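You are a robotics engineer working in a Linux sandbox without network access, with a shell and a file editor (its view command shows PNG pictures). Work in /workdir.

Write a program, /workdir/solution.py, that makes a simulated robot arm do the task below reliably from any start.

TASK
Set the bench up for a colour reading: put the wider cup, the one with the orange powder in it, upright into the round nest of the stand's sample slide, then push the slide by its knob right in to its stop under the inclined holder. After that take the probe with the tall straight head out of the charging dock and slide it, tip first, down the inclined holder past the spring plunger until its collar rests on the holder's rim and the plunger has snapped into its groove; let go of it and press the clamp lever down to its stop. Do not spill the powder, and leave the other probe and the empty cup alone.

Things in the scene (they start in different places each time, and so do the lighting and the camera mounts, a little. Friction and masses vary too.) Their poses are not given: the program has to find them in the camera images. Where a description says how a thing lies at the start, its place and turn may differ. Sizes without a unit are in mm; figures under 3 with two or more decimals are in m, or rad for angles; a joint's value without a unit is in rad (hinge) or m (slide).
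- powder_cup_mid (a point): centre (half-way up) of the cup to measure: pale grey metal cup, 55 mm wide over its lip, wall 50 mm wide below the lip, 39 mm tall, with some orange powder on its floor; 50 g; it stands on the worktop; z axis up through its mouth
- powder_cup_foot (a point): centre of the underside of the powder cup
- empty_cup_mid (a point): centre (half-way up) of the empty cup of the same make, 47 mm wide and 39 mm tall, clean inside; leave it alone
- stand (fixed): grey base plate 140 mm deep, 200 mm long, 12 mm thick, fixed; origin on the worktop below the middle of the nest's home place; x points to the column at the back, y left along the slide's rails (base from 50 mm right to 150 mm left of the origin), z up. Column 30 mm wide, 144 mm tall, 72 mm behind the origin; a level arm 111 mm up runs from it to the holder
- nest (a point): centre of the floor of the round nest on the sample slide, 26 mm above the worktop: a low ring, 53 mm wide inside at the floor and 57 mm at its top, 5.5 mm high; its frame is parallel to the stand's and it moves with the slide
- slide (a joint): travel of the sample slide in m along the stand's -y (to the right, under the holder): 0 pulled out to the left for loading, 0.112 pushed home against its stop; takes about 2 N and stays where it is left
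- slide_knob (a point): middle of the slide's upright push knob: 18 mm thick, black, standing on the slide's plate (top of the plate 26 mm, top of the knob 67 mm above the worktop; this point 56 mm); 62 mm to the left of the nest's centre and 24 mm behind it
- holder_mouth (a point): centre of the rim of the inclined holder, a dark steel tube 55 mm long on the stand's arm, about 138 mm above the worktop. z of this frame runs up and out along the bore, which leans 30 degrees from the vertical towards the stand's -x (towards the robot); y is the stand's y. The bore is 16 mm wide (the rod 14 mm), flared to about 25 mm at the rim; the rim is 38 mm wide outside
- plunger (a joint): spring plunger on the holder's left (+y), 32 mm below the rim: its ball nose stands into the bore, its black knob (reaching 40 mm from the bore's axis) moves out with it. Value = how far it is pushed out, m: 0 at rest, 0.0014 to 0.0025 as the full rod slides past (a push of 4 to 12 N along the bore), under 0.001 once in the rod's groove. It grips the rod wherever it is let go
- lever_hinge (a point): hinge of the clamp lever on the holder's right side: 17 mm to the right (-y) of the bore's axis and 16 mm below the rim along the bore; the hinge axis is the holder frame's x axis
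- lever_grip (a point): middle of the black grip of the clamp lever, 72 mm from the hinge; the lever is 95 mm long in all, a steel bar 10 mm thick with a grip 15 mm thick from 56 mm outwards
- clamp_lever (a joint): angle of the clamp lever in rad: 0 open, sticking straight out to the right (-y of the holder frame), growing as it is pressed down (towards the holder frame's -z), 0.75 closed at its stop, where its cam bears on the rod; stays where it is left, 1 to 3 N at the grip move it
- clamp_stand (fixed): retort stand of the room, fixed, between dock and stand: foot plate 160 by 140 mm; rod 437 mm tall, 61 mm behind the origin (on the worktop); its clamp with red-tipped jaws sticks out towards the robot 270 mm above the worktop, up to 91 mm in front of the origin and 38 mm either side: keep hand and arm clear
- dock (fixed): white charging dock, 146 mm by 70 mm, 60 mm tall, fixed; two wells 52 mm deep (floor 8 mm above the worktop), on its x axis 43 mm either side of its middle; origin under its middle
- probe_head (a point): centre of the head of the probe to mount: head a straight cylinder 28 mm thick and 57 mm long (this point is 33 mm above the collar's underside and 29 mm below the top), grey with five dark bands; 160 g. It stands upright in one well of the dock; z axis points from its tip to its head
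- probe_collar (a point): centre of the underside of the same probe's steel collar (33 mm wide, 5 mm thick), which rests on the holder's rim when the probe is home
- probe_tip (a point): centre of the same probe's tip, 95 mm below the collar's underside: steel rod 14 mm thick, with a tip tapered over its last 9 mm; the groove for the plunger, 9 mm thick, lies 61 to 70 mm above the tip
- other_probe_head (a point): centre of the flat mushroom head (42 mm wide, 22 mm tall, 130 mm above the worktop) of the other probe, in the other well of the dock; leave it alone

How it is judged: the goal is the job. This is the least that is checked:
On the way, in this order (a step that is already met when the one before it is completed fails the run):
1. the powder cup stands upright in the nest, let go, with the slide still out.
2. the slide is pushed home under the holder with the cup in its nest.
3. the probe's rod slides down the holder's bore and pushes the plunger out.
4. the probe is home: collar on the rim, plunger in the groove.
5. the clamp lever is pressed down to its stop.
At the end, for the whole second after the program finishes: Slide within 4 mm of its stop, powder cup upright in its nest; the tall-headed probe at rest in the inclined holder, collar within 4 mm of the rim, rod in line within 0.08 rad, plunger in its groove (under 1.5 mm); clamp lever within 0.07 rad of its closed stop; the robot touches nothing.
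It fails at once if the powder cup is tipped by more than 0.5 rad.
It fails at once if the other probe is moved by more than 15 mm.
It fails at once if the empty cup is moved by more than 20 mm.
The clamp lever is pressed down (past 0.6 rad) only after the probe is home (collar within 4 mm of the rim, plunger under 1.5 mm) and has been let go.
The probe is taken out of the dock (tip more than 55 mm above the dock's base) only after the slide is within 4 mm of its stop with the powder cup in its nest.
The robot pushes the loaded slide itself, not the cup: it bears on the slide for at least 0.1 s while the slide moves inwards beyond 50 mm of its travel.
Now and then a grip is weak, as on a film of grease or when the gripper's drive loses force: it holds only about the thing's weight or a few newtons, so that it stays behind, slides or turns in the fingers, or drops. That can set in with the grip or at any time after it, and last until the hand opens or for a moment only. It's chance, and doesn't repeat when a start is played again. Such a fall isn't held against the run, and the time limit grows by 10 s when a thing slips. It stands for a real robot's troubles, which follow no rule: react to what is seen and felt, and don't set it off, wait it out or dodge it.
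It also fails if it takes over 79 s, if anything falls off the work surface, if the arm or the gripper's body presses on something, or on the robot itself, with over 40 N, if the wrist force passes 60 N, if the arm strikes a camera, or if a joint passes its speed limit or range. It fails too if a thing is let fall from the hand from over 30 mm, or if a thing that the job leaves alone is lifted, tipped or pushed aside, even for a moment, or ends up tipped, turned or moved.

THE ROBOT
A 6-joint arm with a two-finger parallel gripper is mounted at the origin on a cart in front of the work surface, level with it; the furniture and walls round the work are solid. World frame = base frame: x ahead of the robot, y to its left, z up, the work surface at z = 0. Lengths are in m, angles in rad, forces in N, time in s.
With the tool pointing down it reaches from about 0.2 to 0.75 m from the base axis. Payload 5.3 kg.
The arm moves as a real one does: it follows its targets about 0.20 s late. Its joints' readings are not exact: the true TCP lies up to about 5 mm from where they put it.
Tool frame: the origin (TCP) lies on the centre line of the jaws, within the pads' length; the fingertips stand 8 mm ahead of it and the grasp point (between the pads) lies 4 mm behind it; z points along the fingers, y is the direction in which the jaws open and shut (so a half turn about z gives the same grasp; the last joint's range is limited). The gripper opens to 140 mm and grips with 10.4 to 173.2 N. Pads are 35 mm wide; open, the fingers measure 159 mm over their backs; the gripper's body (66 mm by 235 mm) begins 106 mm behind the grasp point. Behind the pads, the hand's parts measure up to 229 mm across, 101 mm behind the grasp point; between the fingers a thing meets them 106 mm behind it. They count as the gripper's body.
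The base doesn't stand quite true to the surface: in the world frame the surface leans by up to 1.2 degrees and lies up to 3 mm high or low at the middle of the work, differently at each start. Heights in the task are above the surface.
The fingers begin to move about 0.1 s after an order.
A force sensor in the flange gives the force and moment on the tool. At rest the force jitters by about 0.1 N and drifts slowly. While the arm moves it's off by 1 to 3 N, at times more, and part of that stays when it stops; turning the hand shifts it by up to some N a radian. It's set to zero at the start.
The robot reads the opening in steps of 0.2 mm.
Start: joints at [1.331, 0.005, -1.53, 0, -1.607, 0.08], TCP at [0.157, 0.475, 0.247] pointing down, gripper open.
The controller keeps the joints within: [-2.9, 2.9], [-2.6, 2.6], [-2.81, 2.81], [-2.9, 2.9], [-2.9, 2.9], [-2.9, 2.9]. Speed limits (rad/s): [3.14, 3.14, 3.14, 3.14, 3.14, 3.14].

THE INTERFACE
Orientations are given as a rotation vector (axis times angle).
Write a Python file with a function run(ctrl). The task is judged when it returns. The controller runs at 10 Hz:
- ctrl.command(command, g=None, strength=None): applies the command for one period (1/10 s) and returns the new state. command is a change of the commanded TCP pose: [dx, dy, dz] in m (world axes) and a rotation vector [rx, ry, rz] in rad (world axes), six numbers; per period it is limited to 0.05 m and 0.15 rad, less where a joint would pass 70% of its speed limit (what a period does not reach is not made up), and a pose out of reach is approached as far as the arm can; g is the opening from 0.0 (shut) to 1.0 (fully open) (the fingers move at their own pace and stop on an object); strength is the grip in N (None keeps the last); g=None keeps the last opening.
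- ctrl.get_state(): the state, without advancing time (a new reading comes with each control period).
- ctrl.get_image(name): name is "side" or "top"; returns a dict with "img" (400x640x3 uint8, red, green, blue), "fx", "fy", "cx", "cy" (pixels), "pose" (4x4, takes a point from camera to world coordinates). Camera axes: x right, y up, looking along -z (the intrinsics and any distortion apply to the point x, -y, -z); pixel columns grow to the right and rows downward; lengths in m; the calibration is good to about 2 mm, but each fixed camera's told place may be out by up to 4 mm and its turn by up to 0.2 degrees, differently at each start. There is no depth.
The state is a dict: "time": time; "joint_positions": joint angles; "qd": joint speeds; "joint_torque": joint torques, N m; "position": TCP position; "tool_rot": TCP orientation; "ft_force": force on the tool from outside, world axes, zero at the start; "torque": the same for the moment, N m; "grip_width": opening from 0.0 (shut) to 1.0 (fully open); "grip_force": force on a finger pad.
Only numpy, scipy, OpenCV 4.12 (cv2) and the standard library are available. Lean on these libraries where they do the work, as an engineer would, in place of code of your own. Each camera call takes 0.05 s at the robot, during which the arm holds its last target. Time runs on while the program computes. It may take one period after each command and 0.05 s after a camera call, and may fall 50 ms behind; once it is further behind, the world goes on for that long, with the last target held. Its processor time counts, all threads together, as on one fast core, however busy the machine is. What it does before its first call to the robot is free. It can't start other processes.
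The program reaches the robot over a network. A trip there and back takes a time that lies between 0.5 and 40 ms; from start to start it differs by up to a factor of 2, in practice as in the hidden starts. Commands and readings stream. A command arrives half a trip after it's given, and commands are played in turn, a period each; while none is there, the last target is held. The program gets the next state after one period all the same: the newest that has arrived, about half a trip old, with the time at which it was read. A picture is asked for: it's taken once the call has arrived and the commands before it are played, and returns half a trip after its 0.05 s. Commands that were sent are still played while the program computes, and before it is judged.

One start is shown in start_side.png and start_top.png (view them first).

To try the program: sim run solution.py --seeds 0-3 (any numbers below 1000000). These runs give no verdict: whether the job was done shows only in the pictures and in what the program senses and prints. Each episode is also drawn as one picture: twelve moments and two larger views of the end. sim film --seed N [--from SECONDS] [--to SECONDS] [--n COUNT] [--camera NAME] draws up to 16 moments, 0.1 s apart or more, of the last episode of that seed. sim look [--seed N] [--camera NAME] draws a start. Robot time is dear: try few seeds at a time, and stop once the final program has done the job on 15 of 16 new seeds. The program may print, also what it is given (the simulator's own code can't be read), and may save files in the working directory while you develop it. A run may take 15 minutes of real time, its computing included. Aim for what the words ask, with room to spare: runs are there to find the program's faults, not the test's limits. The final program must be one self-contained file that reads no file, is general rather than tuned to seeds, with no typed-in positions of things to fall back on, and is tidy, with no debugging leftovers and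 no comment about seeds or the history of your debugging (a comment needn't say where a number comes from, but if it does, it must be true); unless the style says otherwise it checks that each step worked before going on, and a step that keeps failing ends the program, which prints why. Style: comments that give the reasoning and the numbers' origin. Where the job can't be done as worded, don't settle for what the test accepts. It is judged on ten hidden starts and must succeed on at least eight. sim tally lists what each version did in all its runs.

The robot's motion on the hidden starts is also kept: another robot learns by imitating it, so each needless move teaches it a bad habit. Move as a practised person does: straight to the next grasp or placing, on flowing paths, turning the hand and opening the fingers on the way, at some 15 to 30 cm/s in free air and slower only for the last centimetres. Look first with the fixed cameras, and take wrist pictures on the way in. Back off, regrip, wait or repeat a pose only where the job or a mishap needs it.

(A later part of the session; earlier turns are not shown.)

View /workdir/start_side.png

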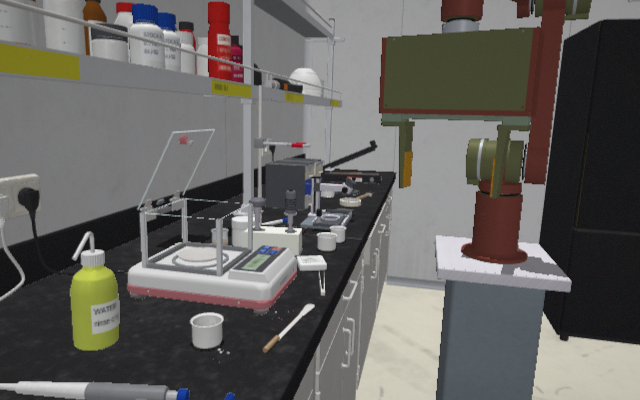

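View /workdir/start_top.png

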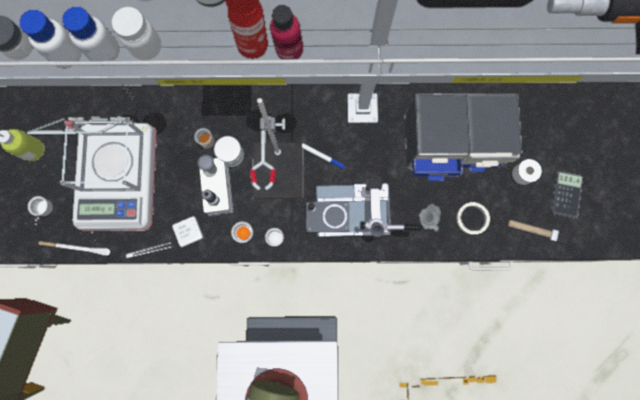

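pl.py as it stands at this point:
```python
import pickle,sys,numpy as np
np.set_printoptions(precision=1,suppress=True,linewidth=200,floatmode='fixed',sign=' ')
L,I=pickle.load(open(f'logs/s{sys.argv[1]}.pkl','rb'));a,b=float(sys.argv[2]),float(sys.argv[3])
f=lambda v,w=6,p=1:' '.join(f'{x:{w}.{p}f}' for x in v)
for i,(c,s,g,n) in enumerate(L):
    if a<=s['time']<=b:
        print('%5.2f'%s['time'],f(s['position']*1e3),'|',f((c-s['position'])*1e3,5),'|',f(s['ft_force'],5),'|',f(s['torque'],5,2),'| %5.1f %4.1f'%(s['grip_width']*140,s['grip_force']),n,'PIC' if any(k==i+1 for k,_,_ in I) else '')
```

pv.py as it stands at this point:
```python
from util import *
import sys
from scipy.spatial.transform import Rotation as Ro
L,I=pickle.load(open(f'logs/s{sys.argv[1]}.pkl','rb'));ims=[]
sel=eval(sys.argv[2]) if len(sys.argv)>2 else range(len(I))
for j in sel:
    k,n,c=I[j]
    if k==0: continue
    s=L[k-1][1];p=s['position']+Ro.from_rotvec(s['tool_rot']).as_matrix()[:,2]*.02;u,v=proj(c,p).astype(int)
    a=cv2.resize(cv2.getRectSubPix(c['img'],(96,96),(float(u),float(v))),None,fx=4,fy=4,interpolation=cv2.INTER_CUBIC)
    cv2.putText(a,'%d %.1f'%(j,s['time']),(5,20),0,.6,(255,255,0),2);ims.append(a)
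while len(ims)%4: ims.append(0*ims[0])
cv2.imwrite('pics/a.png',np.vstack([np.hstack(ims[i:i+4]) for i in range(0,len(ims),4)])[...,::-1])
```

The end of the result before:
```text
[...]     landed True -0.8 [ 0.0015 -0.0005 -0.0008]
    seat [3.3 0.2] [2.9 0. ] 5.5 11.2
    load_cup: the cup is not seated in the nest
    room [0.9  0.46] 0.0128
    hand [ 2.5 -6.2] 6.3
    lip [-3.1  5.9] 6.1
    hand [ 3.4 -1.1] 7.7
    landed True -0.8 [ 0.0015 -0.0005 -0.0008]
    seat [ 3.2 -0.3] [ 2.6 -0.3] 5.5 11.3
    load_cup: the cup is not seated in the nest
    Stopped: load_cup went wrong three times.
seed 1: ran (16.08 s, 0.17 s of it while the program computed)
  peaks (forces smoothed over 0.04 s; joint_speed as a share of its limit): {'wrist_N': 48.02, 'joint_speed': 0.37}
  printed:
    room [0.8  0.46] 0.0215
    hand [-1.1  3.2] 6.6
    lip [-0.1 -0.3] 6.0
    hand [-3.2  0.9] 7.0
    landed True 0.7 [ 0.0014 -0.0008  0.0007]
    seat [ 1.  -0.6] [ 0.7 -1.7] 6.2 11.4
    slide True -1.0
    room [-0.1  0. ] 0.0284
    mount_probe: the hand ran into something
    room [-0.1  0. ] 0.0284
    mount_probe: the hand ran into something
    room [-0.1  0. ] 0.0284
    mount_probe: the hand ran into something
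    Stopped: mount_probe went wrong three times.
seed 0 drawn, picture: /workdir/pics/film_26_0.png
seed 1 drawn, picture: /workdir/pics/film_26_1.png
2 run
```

```bash
cd /workdir; python3 pl.py 1 9.5 14.5 | cut -c1-140;  python3 pl.py 0 2 9.3 | cut -c1-140; python3 pv.py 0; cp pics/a.png pics/b.png; sim film --seed 1 --from 10 --to 14 --n 12
```

View /workdir/pics/b.png

```text
 9.59  422.3 -256.0  113.1 |  12.9  35.7  -4.2 |  -7.7  -1.9  -0.9 | -0.22  1.05 -0.11 |   6.4  0.0 go<push_slide<run 
 9.69  427.2 -241.7  112.9 |  15.5  41.0  -4.2 |  -6.9  -1.3  -1.3 | -0.14  1.06 -0.07 |   0.9  0.0 go<push_slide<run 
 9.79  433.9 -224.9  112.7 |  14.9  39.7  -5.9 |  -7.3  -1.7  -0.7 | -0.07  1.01 -0.04 |   0.4  0.0 go<push_slide<run 
 9.89  440.6 -207.5  112.0 |  12.2  33.1 -15.7 |  -6.9  -0.6  -1.0 | -0.01  0.98  0.00 |   0.4  0.0 go<push_slide<run 
 9.99  446.6 -192.6  108.5 |   7.1  20.3 -26.9 |  -7.1   0.5  -1.0 |  0.04  0.89  0.01 |   0.4  0.0 go<push_slide<run 
10.09  451.1 -182.7  102.2 |   2.5  10.4 -33.8 |  -6.2   0.6  -0.2 |  0.05  0.87  0.02 |   0.4  0.0 go<push_slide<run 
10.19  454.0 -177.8   91.4 |  -0.0   2.2 -31.9 |  -6.6   1.0   0.1 |  0.01  0.88 -0.00 |   0.4  0.0 go<push_slide<run 
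10.29  454.4 -175.9   78.0 |   0.3  -7.6 -19.7 |  -5.9  -0.2  -1.7 |  0.02  0.96  0.03 |   0.4  0.0 go<push_slide<run 
10.39  451.6 -176.4   64.7 |   3.9 -15.1  -6.3 |  -8.5   1.2  -4.0 |  0.10  1.17  0.05 |   0.4  0.0 go<push_slide<run 
10.49  453.1 -182.8   59.1 |   3.2 -16.8  -0.7 |  -6.0  -0.5  -1.9 | -0.10  0.76 -0.04 |   0.4  0.0 go<push_slide<run 
10.59  454.5 -189.6   57.7 |   2.5 -18.0   0.8 |  -7.5   1.8   0.3 |  0.37  0.87  0.13 |   0.4  1.0 go<push_slide<run 
10.69  455.5 -196.5   57.0 |   2.2 -19.1   1.5 |  -8.7   1.5   0.6 |  0.43  0.99  0.12 |   0.4  1.1 go<push_slide<run 
10.79  456.5 -203.6   56.7 |   2.0 -20.1   1.9 |  -8.9   2.6   0.5 |  0.43  1.05  0.12 |   0.4  1.1 go<push_slide<run 
10.89  457.5 -210.7   56.5 |   1.8 -21.0   2.1 |  -8.9   2.3  -0.2 |  0.45  1.09  0.09 |   0.4  1.1 go<push_slide<run 
10.99  458.5 -218.1   56.4 |   1.6 -21.7   2.2 |  -8.4   1.7   0.0 |  0.46  1.08  0.08 |   0.4  1.1 go<push_slide<run 
11.09  459.3 -226.0   56.4 |   1.5 -21.9   2.3 |  -9.5   1.5  -0.1 |  0.46  1.06  0.07 |   0.4  1.1 go<push_slide<run 
11.19  460.1 -233.9   56.4 |   1.5 -22.0   2.3 |  -9.1   2.4   0.1 |  0.48  1.01  0.03 |   0.4  1.1 go<push_slide<run 
11.29  460.9 -241.9   56.4 |   1.4 -22.0   2.4 |  -8.5   2.2  -0.4 |  0.48  0.95  0.03 |   0.4  1.1 go<push_slide<run 
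11.39  461.8 -249.9   56.4 |   1.4 -22.1   2.4 |  -8.0   1.9  -1.1 |  0.49  0.87  0.02 |   0.4  1.1 go<push_slide<run 
11.49  462.6 -257.9   56.5 |   1.2 -21.0   2.4 |  -8.1   1.8  -1.1 |  0.50  0.78  0.01 |   0.4  1.1 go<push_slide<run 
11.59  463.4 -265.7   56.5 |   0.6 -15.8   2.3 |  -8.6   1.7  -0.6 |  0.44  0.66 -0.01 |   0.4  1.0 go<push_slide<run 
11.69  464.1 -272.1   56.7 |  -0.0  -9.4   2.1 |  -6.7   1.5  -2.5 |  0.44  0.28 -0.01 |   0.4  0.9 push_slide<run<wrap 
11.79  464.5 -276.3   57.6 |  -0.5  -5.1   1.3 |  -5.6   1.5  -1.7 |  0.42  0.10 -0.01 |   0.4  0.8 push_slide<run<wrap 
11.89  464.7 -278.8   58.3 |  -0.5  -4.2   0.5 |  -5.3   1.7  -1.3 |  0.45  0.01 -0.01 |   0.4  0.8 feel<push_slide<run 
11.99  464.7 -280.4   58.9 |  -0.4  -4.0  -0.0 |  -4.9   1.2  -1.3 |  0.47 -0.05 -0.01 |   0.4  0.8 feel<push_slide<run 
12.09  464.7 -282.1   59.2 |  -0.3  -3.8  -0.3 |  -4.7   1.7  -1.4 |  0.48 -0.13  0.01 |   0.4  0.8 feel<push_slide<run 
12.19  464.7 -283.8   59.4 |  -0.2  -3.6  -0.5 |  -5.1   2.1  -1.0 |  0.47 -0.16 -0.01 |   0.4  0.8 feel<push_slide<run 
12.29  464.8 -285.4   59.4 |  -0.1  -3.5  -0.6 |  -4.6   2.0  -0.7 |  0.47 -0.22 -0.00 |   0.4  0.8 feel<push_slide<run 
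12.39  464.9 -286.9   59.4 |  -0.0  -3.5  -0.6 |  -4.3   1.6  -1.0 |  0.52 -0.27 -0.00 |   0.4  0.9 feel<push_slide<run 
12.49  464.9 -287.3   59.3 |   0.1  -4.6  -0.5 |  -2.3  14.7   2.6 |  3.79 -0.92  0.04 |   0.4  7.1 feel<push_slide<run 
12.59  464.9 -287.4   59.3 |  -0.3   0.1  -0.5 |  -1.8  22.0   5.0 |  5.57 -0.98  0.05 |   0.4 10.6 feel<push_slide<run 
12.69  464.9 -287.4   59.3 |  -0.5   1.8   2.5 |  -1.9  21.6   5.3 |  5.50 -1.05  0.04 |   0.4 10.4 go<pick_probe<mount_probe 
12.79  464.8 -287.4   59.4 |   0.0   2.0   0.1 |   0.4  19.7   3.8 |  5.02 -1.71  0.04 |   0.4  9.3 go<pick_probe<mount_probe 
12.89  464.8 -287.4   59.4 |  -0.0   2.0   0.1 |   0.9  18.2   3.2 |  4.73 -1.70  0.06 |   0.4  8.8 release<mount_probe<run 
12.99  464.6 -284.3   59.2 |   0.2  -1.1   0.2 |  -2.5  40.7  20.8 | 10.58 -0.69  0.00 |   7.3 20.8 release<mount_probe<run 
13.09  464.5 -282.4   59.2 |   0.3  -3.0   0.2 |  -6.1  39.8  26.3 | 10.19  0.17 -0.02 |  11.1 20.8 release<mount_probe<run 
13.19  464.5 -282.1   59.2 |   0.3  -3.3   0.2 |  -7.2  39.2  26.6 | 10.13  0.36 -0.05 |  11.5 20.8 release<mount_probe<run 
13.29  464.5 -282.1   59.2 |   0.3  -3.3   0.2 |  -7.5  39.3  27.0 | 10.12  0.45 -0.05 |  11.7 20.8 release<mount_probe<run 
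13.39  464.5 -282.1   59.2 |   0.3  -3.4   0.2 |  -7.4  39.3  26.9 | 10.11  0.46 -0.05 |  11.7 20.8 release<mount_probe<run 
13.49  464.5 -282.1   59.2 |   0.3  -3.4   0.2 |  -7.4  39.2  26.8 | 10.11  0.47 -0.05 |  11.7 20.8 release<mount_probe<run 
13.59  464.5 -282.1   59.2 |   0.3  -3.4   0.2 |  -7.2  39.0  27.3 | 10.09  0.48 -0.04 |  11.7 20.8 release<mount_probe<run 
13.69  464.5 -282.1   59.2 |   0.4   2.3   2.4 |  -7.4  39.2  27.0 | 10.11  0.47 -0.05 |  11.7 20.8 go<pick_probe<mount_probe 
13.79  464.4 -280.5   59.4 |   0.5   8.1   4.9 |  -8.5  38.5  13.8 | 10.16  0.87 -0.09 |  15.1 20.4 go<pick_probe<mount_probe 
13.89  463.9 -275.8   59.7 |   1.1  19.2  10.5 |  -7.1  37.4   2.6 | 10.27  0.41 -0.05 |  24.4 19.9 go<pick_probe<mount_probe 
13.99  463.1 -266.7   60.2 |   1.4 -15.3  -1.0 |  -3.6  41.8 -14.0 | 11.36 -0.38  0.01 |  43.0 19.7 go<pick_probe<mount_probe 
14.09  462.9 -263.3   60.2 |   1.6 -18.7  -1.0 |  -4.4  42.9  -5.5 | 11.28 -0.40  0.02 |  49.6 20.1 release<mount_probe<run 
14.19  462.8 -265.7   59.9 |   1.7 -10.7   1.4 |   6.8  40.2   4.8 | 10.64 -3.16  0.33 |  44.7 20.0 go<pick_probe<mount_probe 
14.29  462.9 -266.8   59.9 |   1.7  -2.3   4.2 |   5.4  42.3   4.0 | 10.82 -2.89  0.30 |  42.8 20.2 go<pick_probe<mount_probe 
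14.39  463.0 -266.5   59.9 |   1.7  12.9  10.0 |   2.4  39.0   2.7 | 10.41 -2.14  0.21 |  43.4 19.9 go<pick_probe<mount_probe 
14.49  463.2 -261.5   60.5 |   1.7  29.8  17.7 |  -8.0  15.0 -15.9 |  4.28  0.50 -0.07 |  52.5  6.8 go<pick_probe<mount_probe 
 2.01  258.3  276.6  193.9 |  20.4 -38.3 -10.9 |   5.9  -4.8   2.0 | -0.26  0.32 -0.08 |  76.0  0.0 go<pick_cup<load_cup 
 2.11  266.4  260.8  189.6 |  20.4 -38.3 -10.8 |   5.7  -4.7   2.0 | -0.25  0.35 -0.10 |  76.0  0.0 go<pick_cup<load_cup 
 2.21  274.6  245.1  185.3 |  20.3 -38.4 -10.8 |   4.3  -5.6   2.1 | -0.22  0.40 -0.11 |  76.0  0.0 go<pick_cup<load_cup 
 2.31  282.8  229.3  181.0 |  20.3 -38.4 -10.7 |   6.0  -5.5   3.0 | -0.21  0.42 -0.12 |  76.0  0.0 go<pick_cup<load_cup 
 2.41  291.0  213.6  176.7 |  20.2 -38.5 -10.6 |   6.7  -6.9   1.9 | -0.18  0.46 -0.12 |  76.0  0.0 go<pick_cup<load_cup 
 2.51  299.3  197.8  172.4 |  20.2 -38.6 -10.5 |   5.2  -8.1   1.7 | -0.14  0.49 -0.16 |  76.0  0.0 go<pick_cup<load_cup 
 2.61  307.5  182.0  168.1 |  20.1 -38.6 -10.5 |   6.0  -8.4   2.2 | -0.09  0.51 -0.15 |  76.0  0.0 go<pick_cup<load_cup 
 2.71  315.7  166.4  164.2 |  20.0 -38.8 -10.8 |   5.7  -8.0   1.7 | -0.05  0.56 -0.16 |  76.0  0.0 go<pick_cup<load_cup 
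 2.81  324.2  151.0  161.3 |  19.6 -39.2 -12.2 |   5.9  -9.3   2.8 | -0.01  0.55 -0.17 |  76.0  0.0 go<pick_cup<load_cup 
 2.91  332.6  135.4  157.7 |  19.4 -39.4 -12.7 |   6.0 -10.5   2.9 |  0.05  0.60 -0.19 |  76.0  0.0 go<pick_cup<load_cup 
 3.01  340.8  119.7  153.6 |  20.0 -39.0 -14.0 |   4.0 -11.5   3.4 |  0.13  0.60 -0.20 |  76.0  0.0 go<pick_cup<load_cup 
 3.11  349.3  104.1  149.1 |  23.7 -37.4 -20.3 |   5.6  -9.9   3.4 |  0.17  0.61 -0.21 |  76.0  0.0 go<pick_cup<load_cup 
 3.21  359.0   89.2  143.1 |  29.1 -33.7 -30.1 |   3.8 -12.1   4.0 |  0.21  0.60 -0.21 |  76.0  0.0 go<pick_cup<load_cup 
 3.31  371.0   75.7  133.5 |  30.7 -26.9 -36.4 |   5.0 -12.9   3.8 |  0.25  0.58 -0.23 |  76.0  0.0 go<pick_cup<load_cup 
 3.41  384.3   64.6  120.6 |  27.7 -20.1 -35.7 |   3.6 -12.8   4.0 |  0.28  0.55 -0.21 |  76.0  0.0 go<pick_cup<load_cup 
 3.51  396.9   56.2  106.8 |  21.2 -14.3 -29.3 |   5.4 -12.2   2.4 |  0.31  0.52 -0.21 |  76.0  0.0 go<pick_cup<load_cup 
 3.61  407.2   50.2   94.9 |  13.0  -9.2 -19.8 |   4.7 -12.5   1.6 |  0.33  0.52 -0.20 |  76.0  0.0 go<pick_cup<load_cup PIC
 3.80  417.7   44.1   81.6 |   2.5  -3.1  -6.5 |   4.8 -12.8   3.4 |  0.34  0.53 -0.19 |  76.0  0.0 look<pick_cup<load_cup 
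 3.90  419.4   42.7   78.6 |   0.9  -3.5  -6.2 |   4.5 -12.7   3.2 |  0.36  0.54 -0.19 |  76.0  0.0 go<pick_cup<load_cup 
 4.00  420.1   41.7   76.4 |   0.7  -7.2 -11.4 |   3.6 -11.5   4.0 |  0.38  0.55 -0.19 |  76.0  0.0 go<pick_cup<load_cup 
 4.10  420.6   39.5   72.7 |   1.8  -9.4 -16.2 |   4.4 -12.2   4.3 |  0.37  0.54 -0.19 |  76.0  0.0 go<pick_cup<load_cup 
 4.20  421.3   35.9   66.6 |   3.9  -9.0 -18.7 |   4.5 -12.4   4.6 |  0.36  0.55 -0.21 |  76.0  0.0 go<pick_cup<load_cup 
 4.30  422.7   32.0   59.0 |   5.5  -8.1 -19.7 |   4.4 -12.4   4.0 |  0.36  0.57 -0.21 |  76.0  0.0 go<pick_cup<load_cup 
 4.40  425.0   28.5   50.9 |   6.0  -7.4 -19.5 |   3.5 -12.0   3.9 |  0.36  0.56 -0.21 |  76.0  0.0 go<pick_cup<load_cup 
 4.50  427.6   25.2   42.6 |   4.3  -5.2 -14.1 |   4.6 -12.4   3.4 |  0.35  0.54 -0.20 |  76.0  0.0 go<pick_cup<load_cup 
 4.60  429.7   22.6   35.8 |   2.2  -2.5  -7.2 |   4.8 -12.2   3.2 |  0.37  0.55 -0.21 |  76.0  0.0 pick_cup<load_cup<run 
 4.70  431.0   21.1   31.7 |   1.0  -1.0  -3.2 |   4.2 -12.5   3.5 |  0.37  0.55 -0.20 |  76.0  0.0 grip<pick_cup<load_cup 
 4.80  431.6   20.6   30.0 |   0.3  -0.5  -1.5 |   4.3 -12.3   3.3 |  0.36  0.54 -0.19 |  67.8  0.0 grip<pick_cup<load_cup 
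 4.90  432.1   20.4   29.6 |  -0.1  -0.4  -1.1 |   3.2 -11.9   7.0 |  0.18  0.54 -0.27 |  52.1 20.0 grip<pick_cup<load_cup 
 5.00  432.3   20.4   29.6 |  -0.4  -0.3  -1.1 |   2.8 -12.2   7.5 |  0.04  0.55 -0.30 |  52.1 20.0 grip<pick_cup<load_cup 
 5.10  432.4   20.4   29.6 |  -0.5  -0.3   2.2 |   2.7 -12.4   8.1 | -0.01  0.54 -0.32 |  52.1 20.0 go<set_cup<load_cup 
 5.20  432.4   20.4   29.6 |  -0.5  -0.3  11.9 |   2.5 -12.2   7.9 | -0.01  0.54 -0.30 |  52.1 20.0 go<set_cup<load_cup 
 5.30  432.1   19.9   30.0 |  -0.2   0.1  27.7 |   6.1 -11.3   1.5 |  0.57  0.48 -0.11 |  52.1 20.0 go<set_cup<load_cup 
 5.40  430.5   17.4   37.4 |   1.5   2.4  39.5 |   3.6 -12.4  -0.1 |  0.42  0.69 -0.25 |  52.1 20.0 go<set_cup<load_cup 
 5.50  431.2   17.8   51.9 |   2.8  -3.4  42.4 |   3.7 -12.8   1.8 |  0.45  0.62 -0.19 |  52.1 20.0 go<set_cup<load_cup 
 5.60  432.7   17.3   68.8 |   6.1 -15.7  35.0 |   3.8 -11.1   3.1 |  0.53  0.61 -0.15 |  52.1 20.0 go<set_cup<load_cup 
 5.70  435.1   12.5   84.2 |   9.3 -26.4  20.9 |   4.1 -11.0   4.0 |  0.51  0.60 -0.16 |  52.1 20.0 go<set_cup<load_cup 
 5.80  438.1    2.1   94.4 |  13.3 -34.8  10.7 |   5.6 -10.0   3.8 |  0.57  0.50 -0.10 |  52.1 20.0 go<set_cup<load_cup 
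 5.90  442.5  -12.5  101.4 |  16.0 -39.5   3.7 |   3.6 -12.2   3.7 |  0.44  0.73 -0.21 |  52.1 20.0 go<set_cup<load_cup 
 6.00  450.4  -28.3  105.4 |  15.2 -43.1  -0.3 |   6.0 -10.0   4.1 |  0.41  0.60 -0.16 |  52.1 20.0 go<set_cup<load_cup 
 6.10  456.9  -46.4  106.0 |  15.9 -44.4  -0.9 |   5.2 -10.0   3.6 |  0.36  0.68 -0.19 |  52.1 20.0 go<set_cup<load_cup 
 6.20  463.5  -65.1  105.9 |  16.5 -45.0  -0.8 |   5.6 -10.5   4.3 |  0.30  0.59 -0.17 |  52.1 20.0 go<set_cup<load_cup 
 6.30  467.9  -84.5  103.1 |  19.3 -45.1   2.0 |   4.2 -11.2   2.2 |  0.28  0.78 -0.20 |  52.1 20.0 go<set_cup<load_cup 
 6.40  473.4 -103.4  102.7 |  20.9 -45.6   2.4 |   4.8  -9.9   2.1 |  0.25  0.77 -0.19 |  52.1 20.0 go<set_cup<load_cup 
 6.50  480.4 -122.1  103.2 |  21.0 -46.2   1.9 |   4.4  -9.7   2.5 |  0.18  0.77 -0.18 |  52.1 20.0 go<set_cup<load_cup 
 6.60  487.3 -141.0  103.4 |  21.2 -46.7   1.7 |   5.2  -9.8   2.6 |  0.17  0.78 -0.17 |  52.1 20.0 go<set_cup<load_cup 
 6.70  494.3 -159.9  103.6 |  21.2 -46.7   1.5 |   7.1  -8.9   3.5 |  0.13  0.80 -0.18 |  52.1 20.0 go<set_cup<load_cup 
 6.80  501.4 -178.7  103.7 |  19.5 -42.3   1.4 |   5.4  -9.1   2.6 |  0.05  0.83 -0.18 |  52.1 20.0 go<set_cup<load_cup 
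 6.90  508.2 -196.4  104.0 |  16.5 -35.0  -2.2 |   5.2  -9.1   4.6 | -0.00  0.83 -0.19 |  52.1 20.0 go<set_cup<load_cup 
 7.00  514.3 -211.8  103.7 |  11.9 -23.8 -13.7 |   6.3  -8.8   3.9 | -0.11  0.75 -0.20 |  52.1 20.0 go<set_cup<load_cup 
 7.10  518.6 -223.0   99.9 |   7.7 -12.7 -19.5 |   6.4  -8.4   4.5 | -0.13  0.75 -0.23 |  52.1 20.0 go<set_cup<load_cup 
 7.20  520.9 -229.5   92.2 |   5.4  -6.2 -15.1 |   6.1  -8.3   3.2 | -0.11  0.81 -0.20 |  52.1 20.0 go<set_cup<load_cup PIC
 7.39  525.1 -234.5   82.6 |   1.2  -1.2  -5.5 |   5.9  -7.8   3.4 | -0.03  0.87 -0.18 |  52.1 20.0 look<set_cup<load_cup 
 7.49  526.4 -235.3   80.8 |   0.3   1.0  -6.7 |   5.8  -7.6   3.3 | -0.02  0.88 -0.17 |  52.1 20.0 go<set_cup<load_cup 
 7.59  527.6 -235.8   79.9 |  -0.2   3.6 -11.1 |   5.8  -7.3   3.0 |  0.01  0.89 -0.15 |  52.1 20.0 go<set_cup<load_cup 
 7.69  528.3 -236.6   77.7 |  -0.8   5.0 -14.5 |   6.3  -7.4   4.1 | -0.02  0.80 -0.18 |  52.1 20.0 go<set_cup<load_cup 
 7.79  527.6 -235.9   72.3 |  -0.1   4.3 -12.2 |   6.1  -7.4   3.3 | -0.03  0.87 -0.18 |  52.1 20.0 go<set_cup<load_cup 
 7.89  527.3 -234.3   66.8 |   0.3   2.7  -8.2 |   6.4  -7.5   3.3 | -0.01  0.89 -0.19 |  52.1 20.0 feel<set_cup<load_cup 
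 7.99  527.3 -233.1   62.8 |   0.3   1.5  -5.7 |   5.5  -8.3   3.0 | -0.02  0.89 -0.16 |  52.1 20.0 feel<set_cup<load_cup 
 8.09  527.4 -232.3   60.3 |   0.1   0.7  -4.7 |   6.0  -7.4   3.5 | -0.03  0.86 -0.17 |  52.1 20.0 feel<set_cup<load_cup 
 8.19  527.6 -231.9   58.4 |  -0.0   0.3  -4.3 |   6.1  -7.6   3.6 | -0.03  0.87 -0.18 |  52.1 20.0 feel<set_cup<load_cup 
 8.29  527.7 -231.6   56.7 |  -0.1  -0.0  -4.1 |   6.0  -7.9   3.3 | -0.04  0.87 -0.17 |  52.1 20.0 feel<set_cup<load_cup 
 8.39  527.7 -231.4   55.2 |  -0.2  -0.2  -4.1 |   5.7  -8.2   3.8 | -0.03  0.87 -0.16 |  52.1 20.0 feel<set_cup<load_cup 
 8.49  527.7 -231.3   53.6 |  -0.2  -0.3  -4.0 |   6.1  -7.9   3.5 | -0.03  0.85 -0.17 |  52.1 20.0 feel<set_cup<load_cup 
 8.59  527.7 -231.3   52.1 |  -0.2  -0.3  -4.0 |   6.0  -7.8   3.2 | -0.03  0.86 -0.17 |  52.1 20.0 feel<set_cup<load_cup 
 8.69  528.6 -231.7   51.6 |  -1.0   0.1  -5.0 |   4.0  -7.2  12.2 |  0.13  0.24 -0.10 |  52.1 19.5 feel<set_cup<load_cup 
 8.79  529.6 -232.3   51.5 |  -2.1   0.7   0.1 |   3.8  -6.9  16.9 |  0.17 -0.16 -0.08 |  52.1 19.3 feel<set_cup<load_cup 
 8.89  529.9 -232.4   51.5 |  -2.3   0.8   0.1 |   3.1  -6.7  16.6 |  0.18 -0.06 -0.07 |  52.1 19.3 release<set_cup<load_cup 
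 8.99  529.6 -232.2   51.2 |  -2.1   0.6   0.4 |   6.0  -8.3   4.6 | -0.09  0.75 -0.20 |  60.5  0.0 release<set_cup<load_cup 
 9.09  529.6 -232.2   51.2 |  -3.5   0.8   3.5 |   5.3  -7.6   3.6 | -0.01  0.85 -0.17 |  68.9  0.0 go<set_cup<load_cup 
 9.19  527.9 -231.1   50.3 |  -6.4   0.4  13.5 |   6.6  -8.9   3.4 | -0.08  0.77 -0.21 |  69.8  0.0 go<set_cup<load_cup 
 9.29  525.6 -229.2   52.6 | -11.4  -0.4  25.9 |   7.0  -8.4   1.6 | -0.08  0.83 -0.20 |  70.0  0.0 go<set_cup<load_cup 
picture: /workdir/pics/part_0_1.png
```

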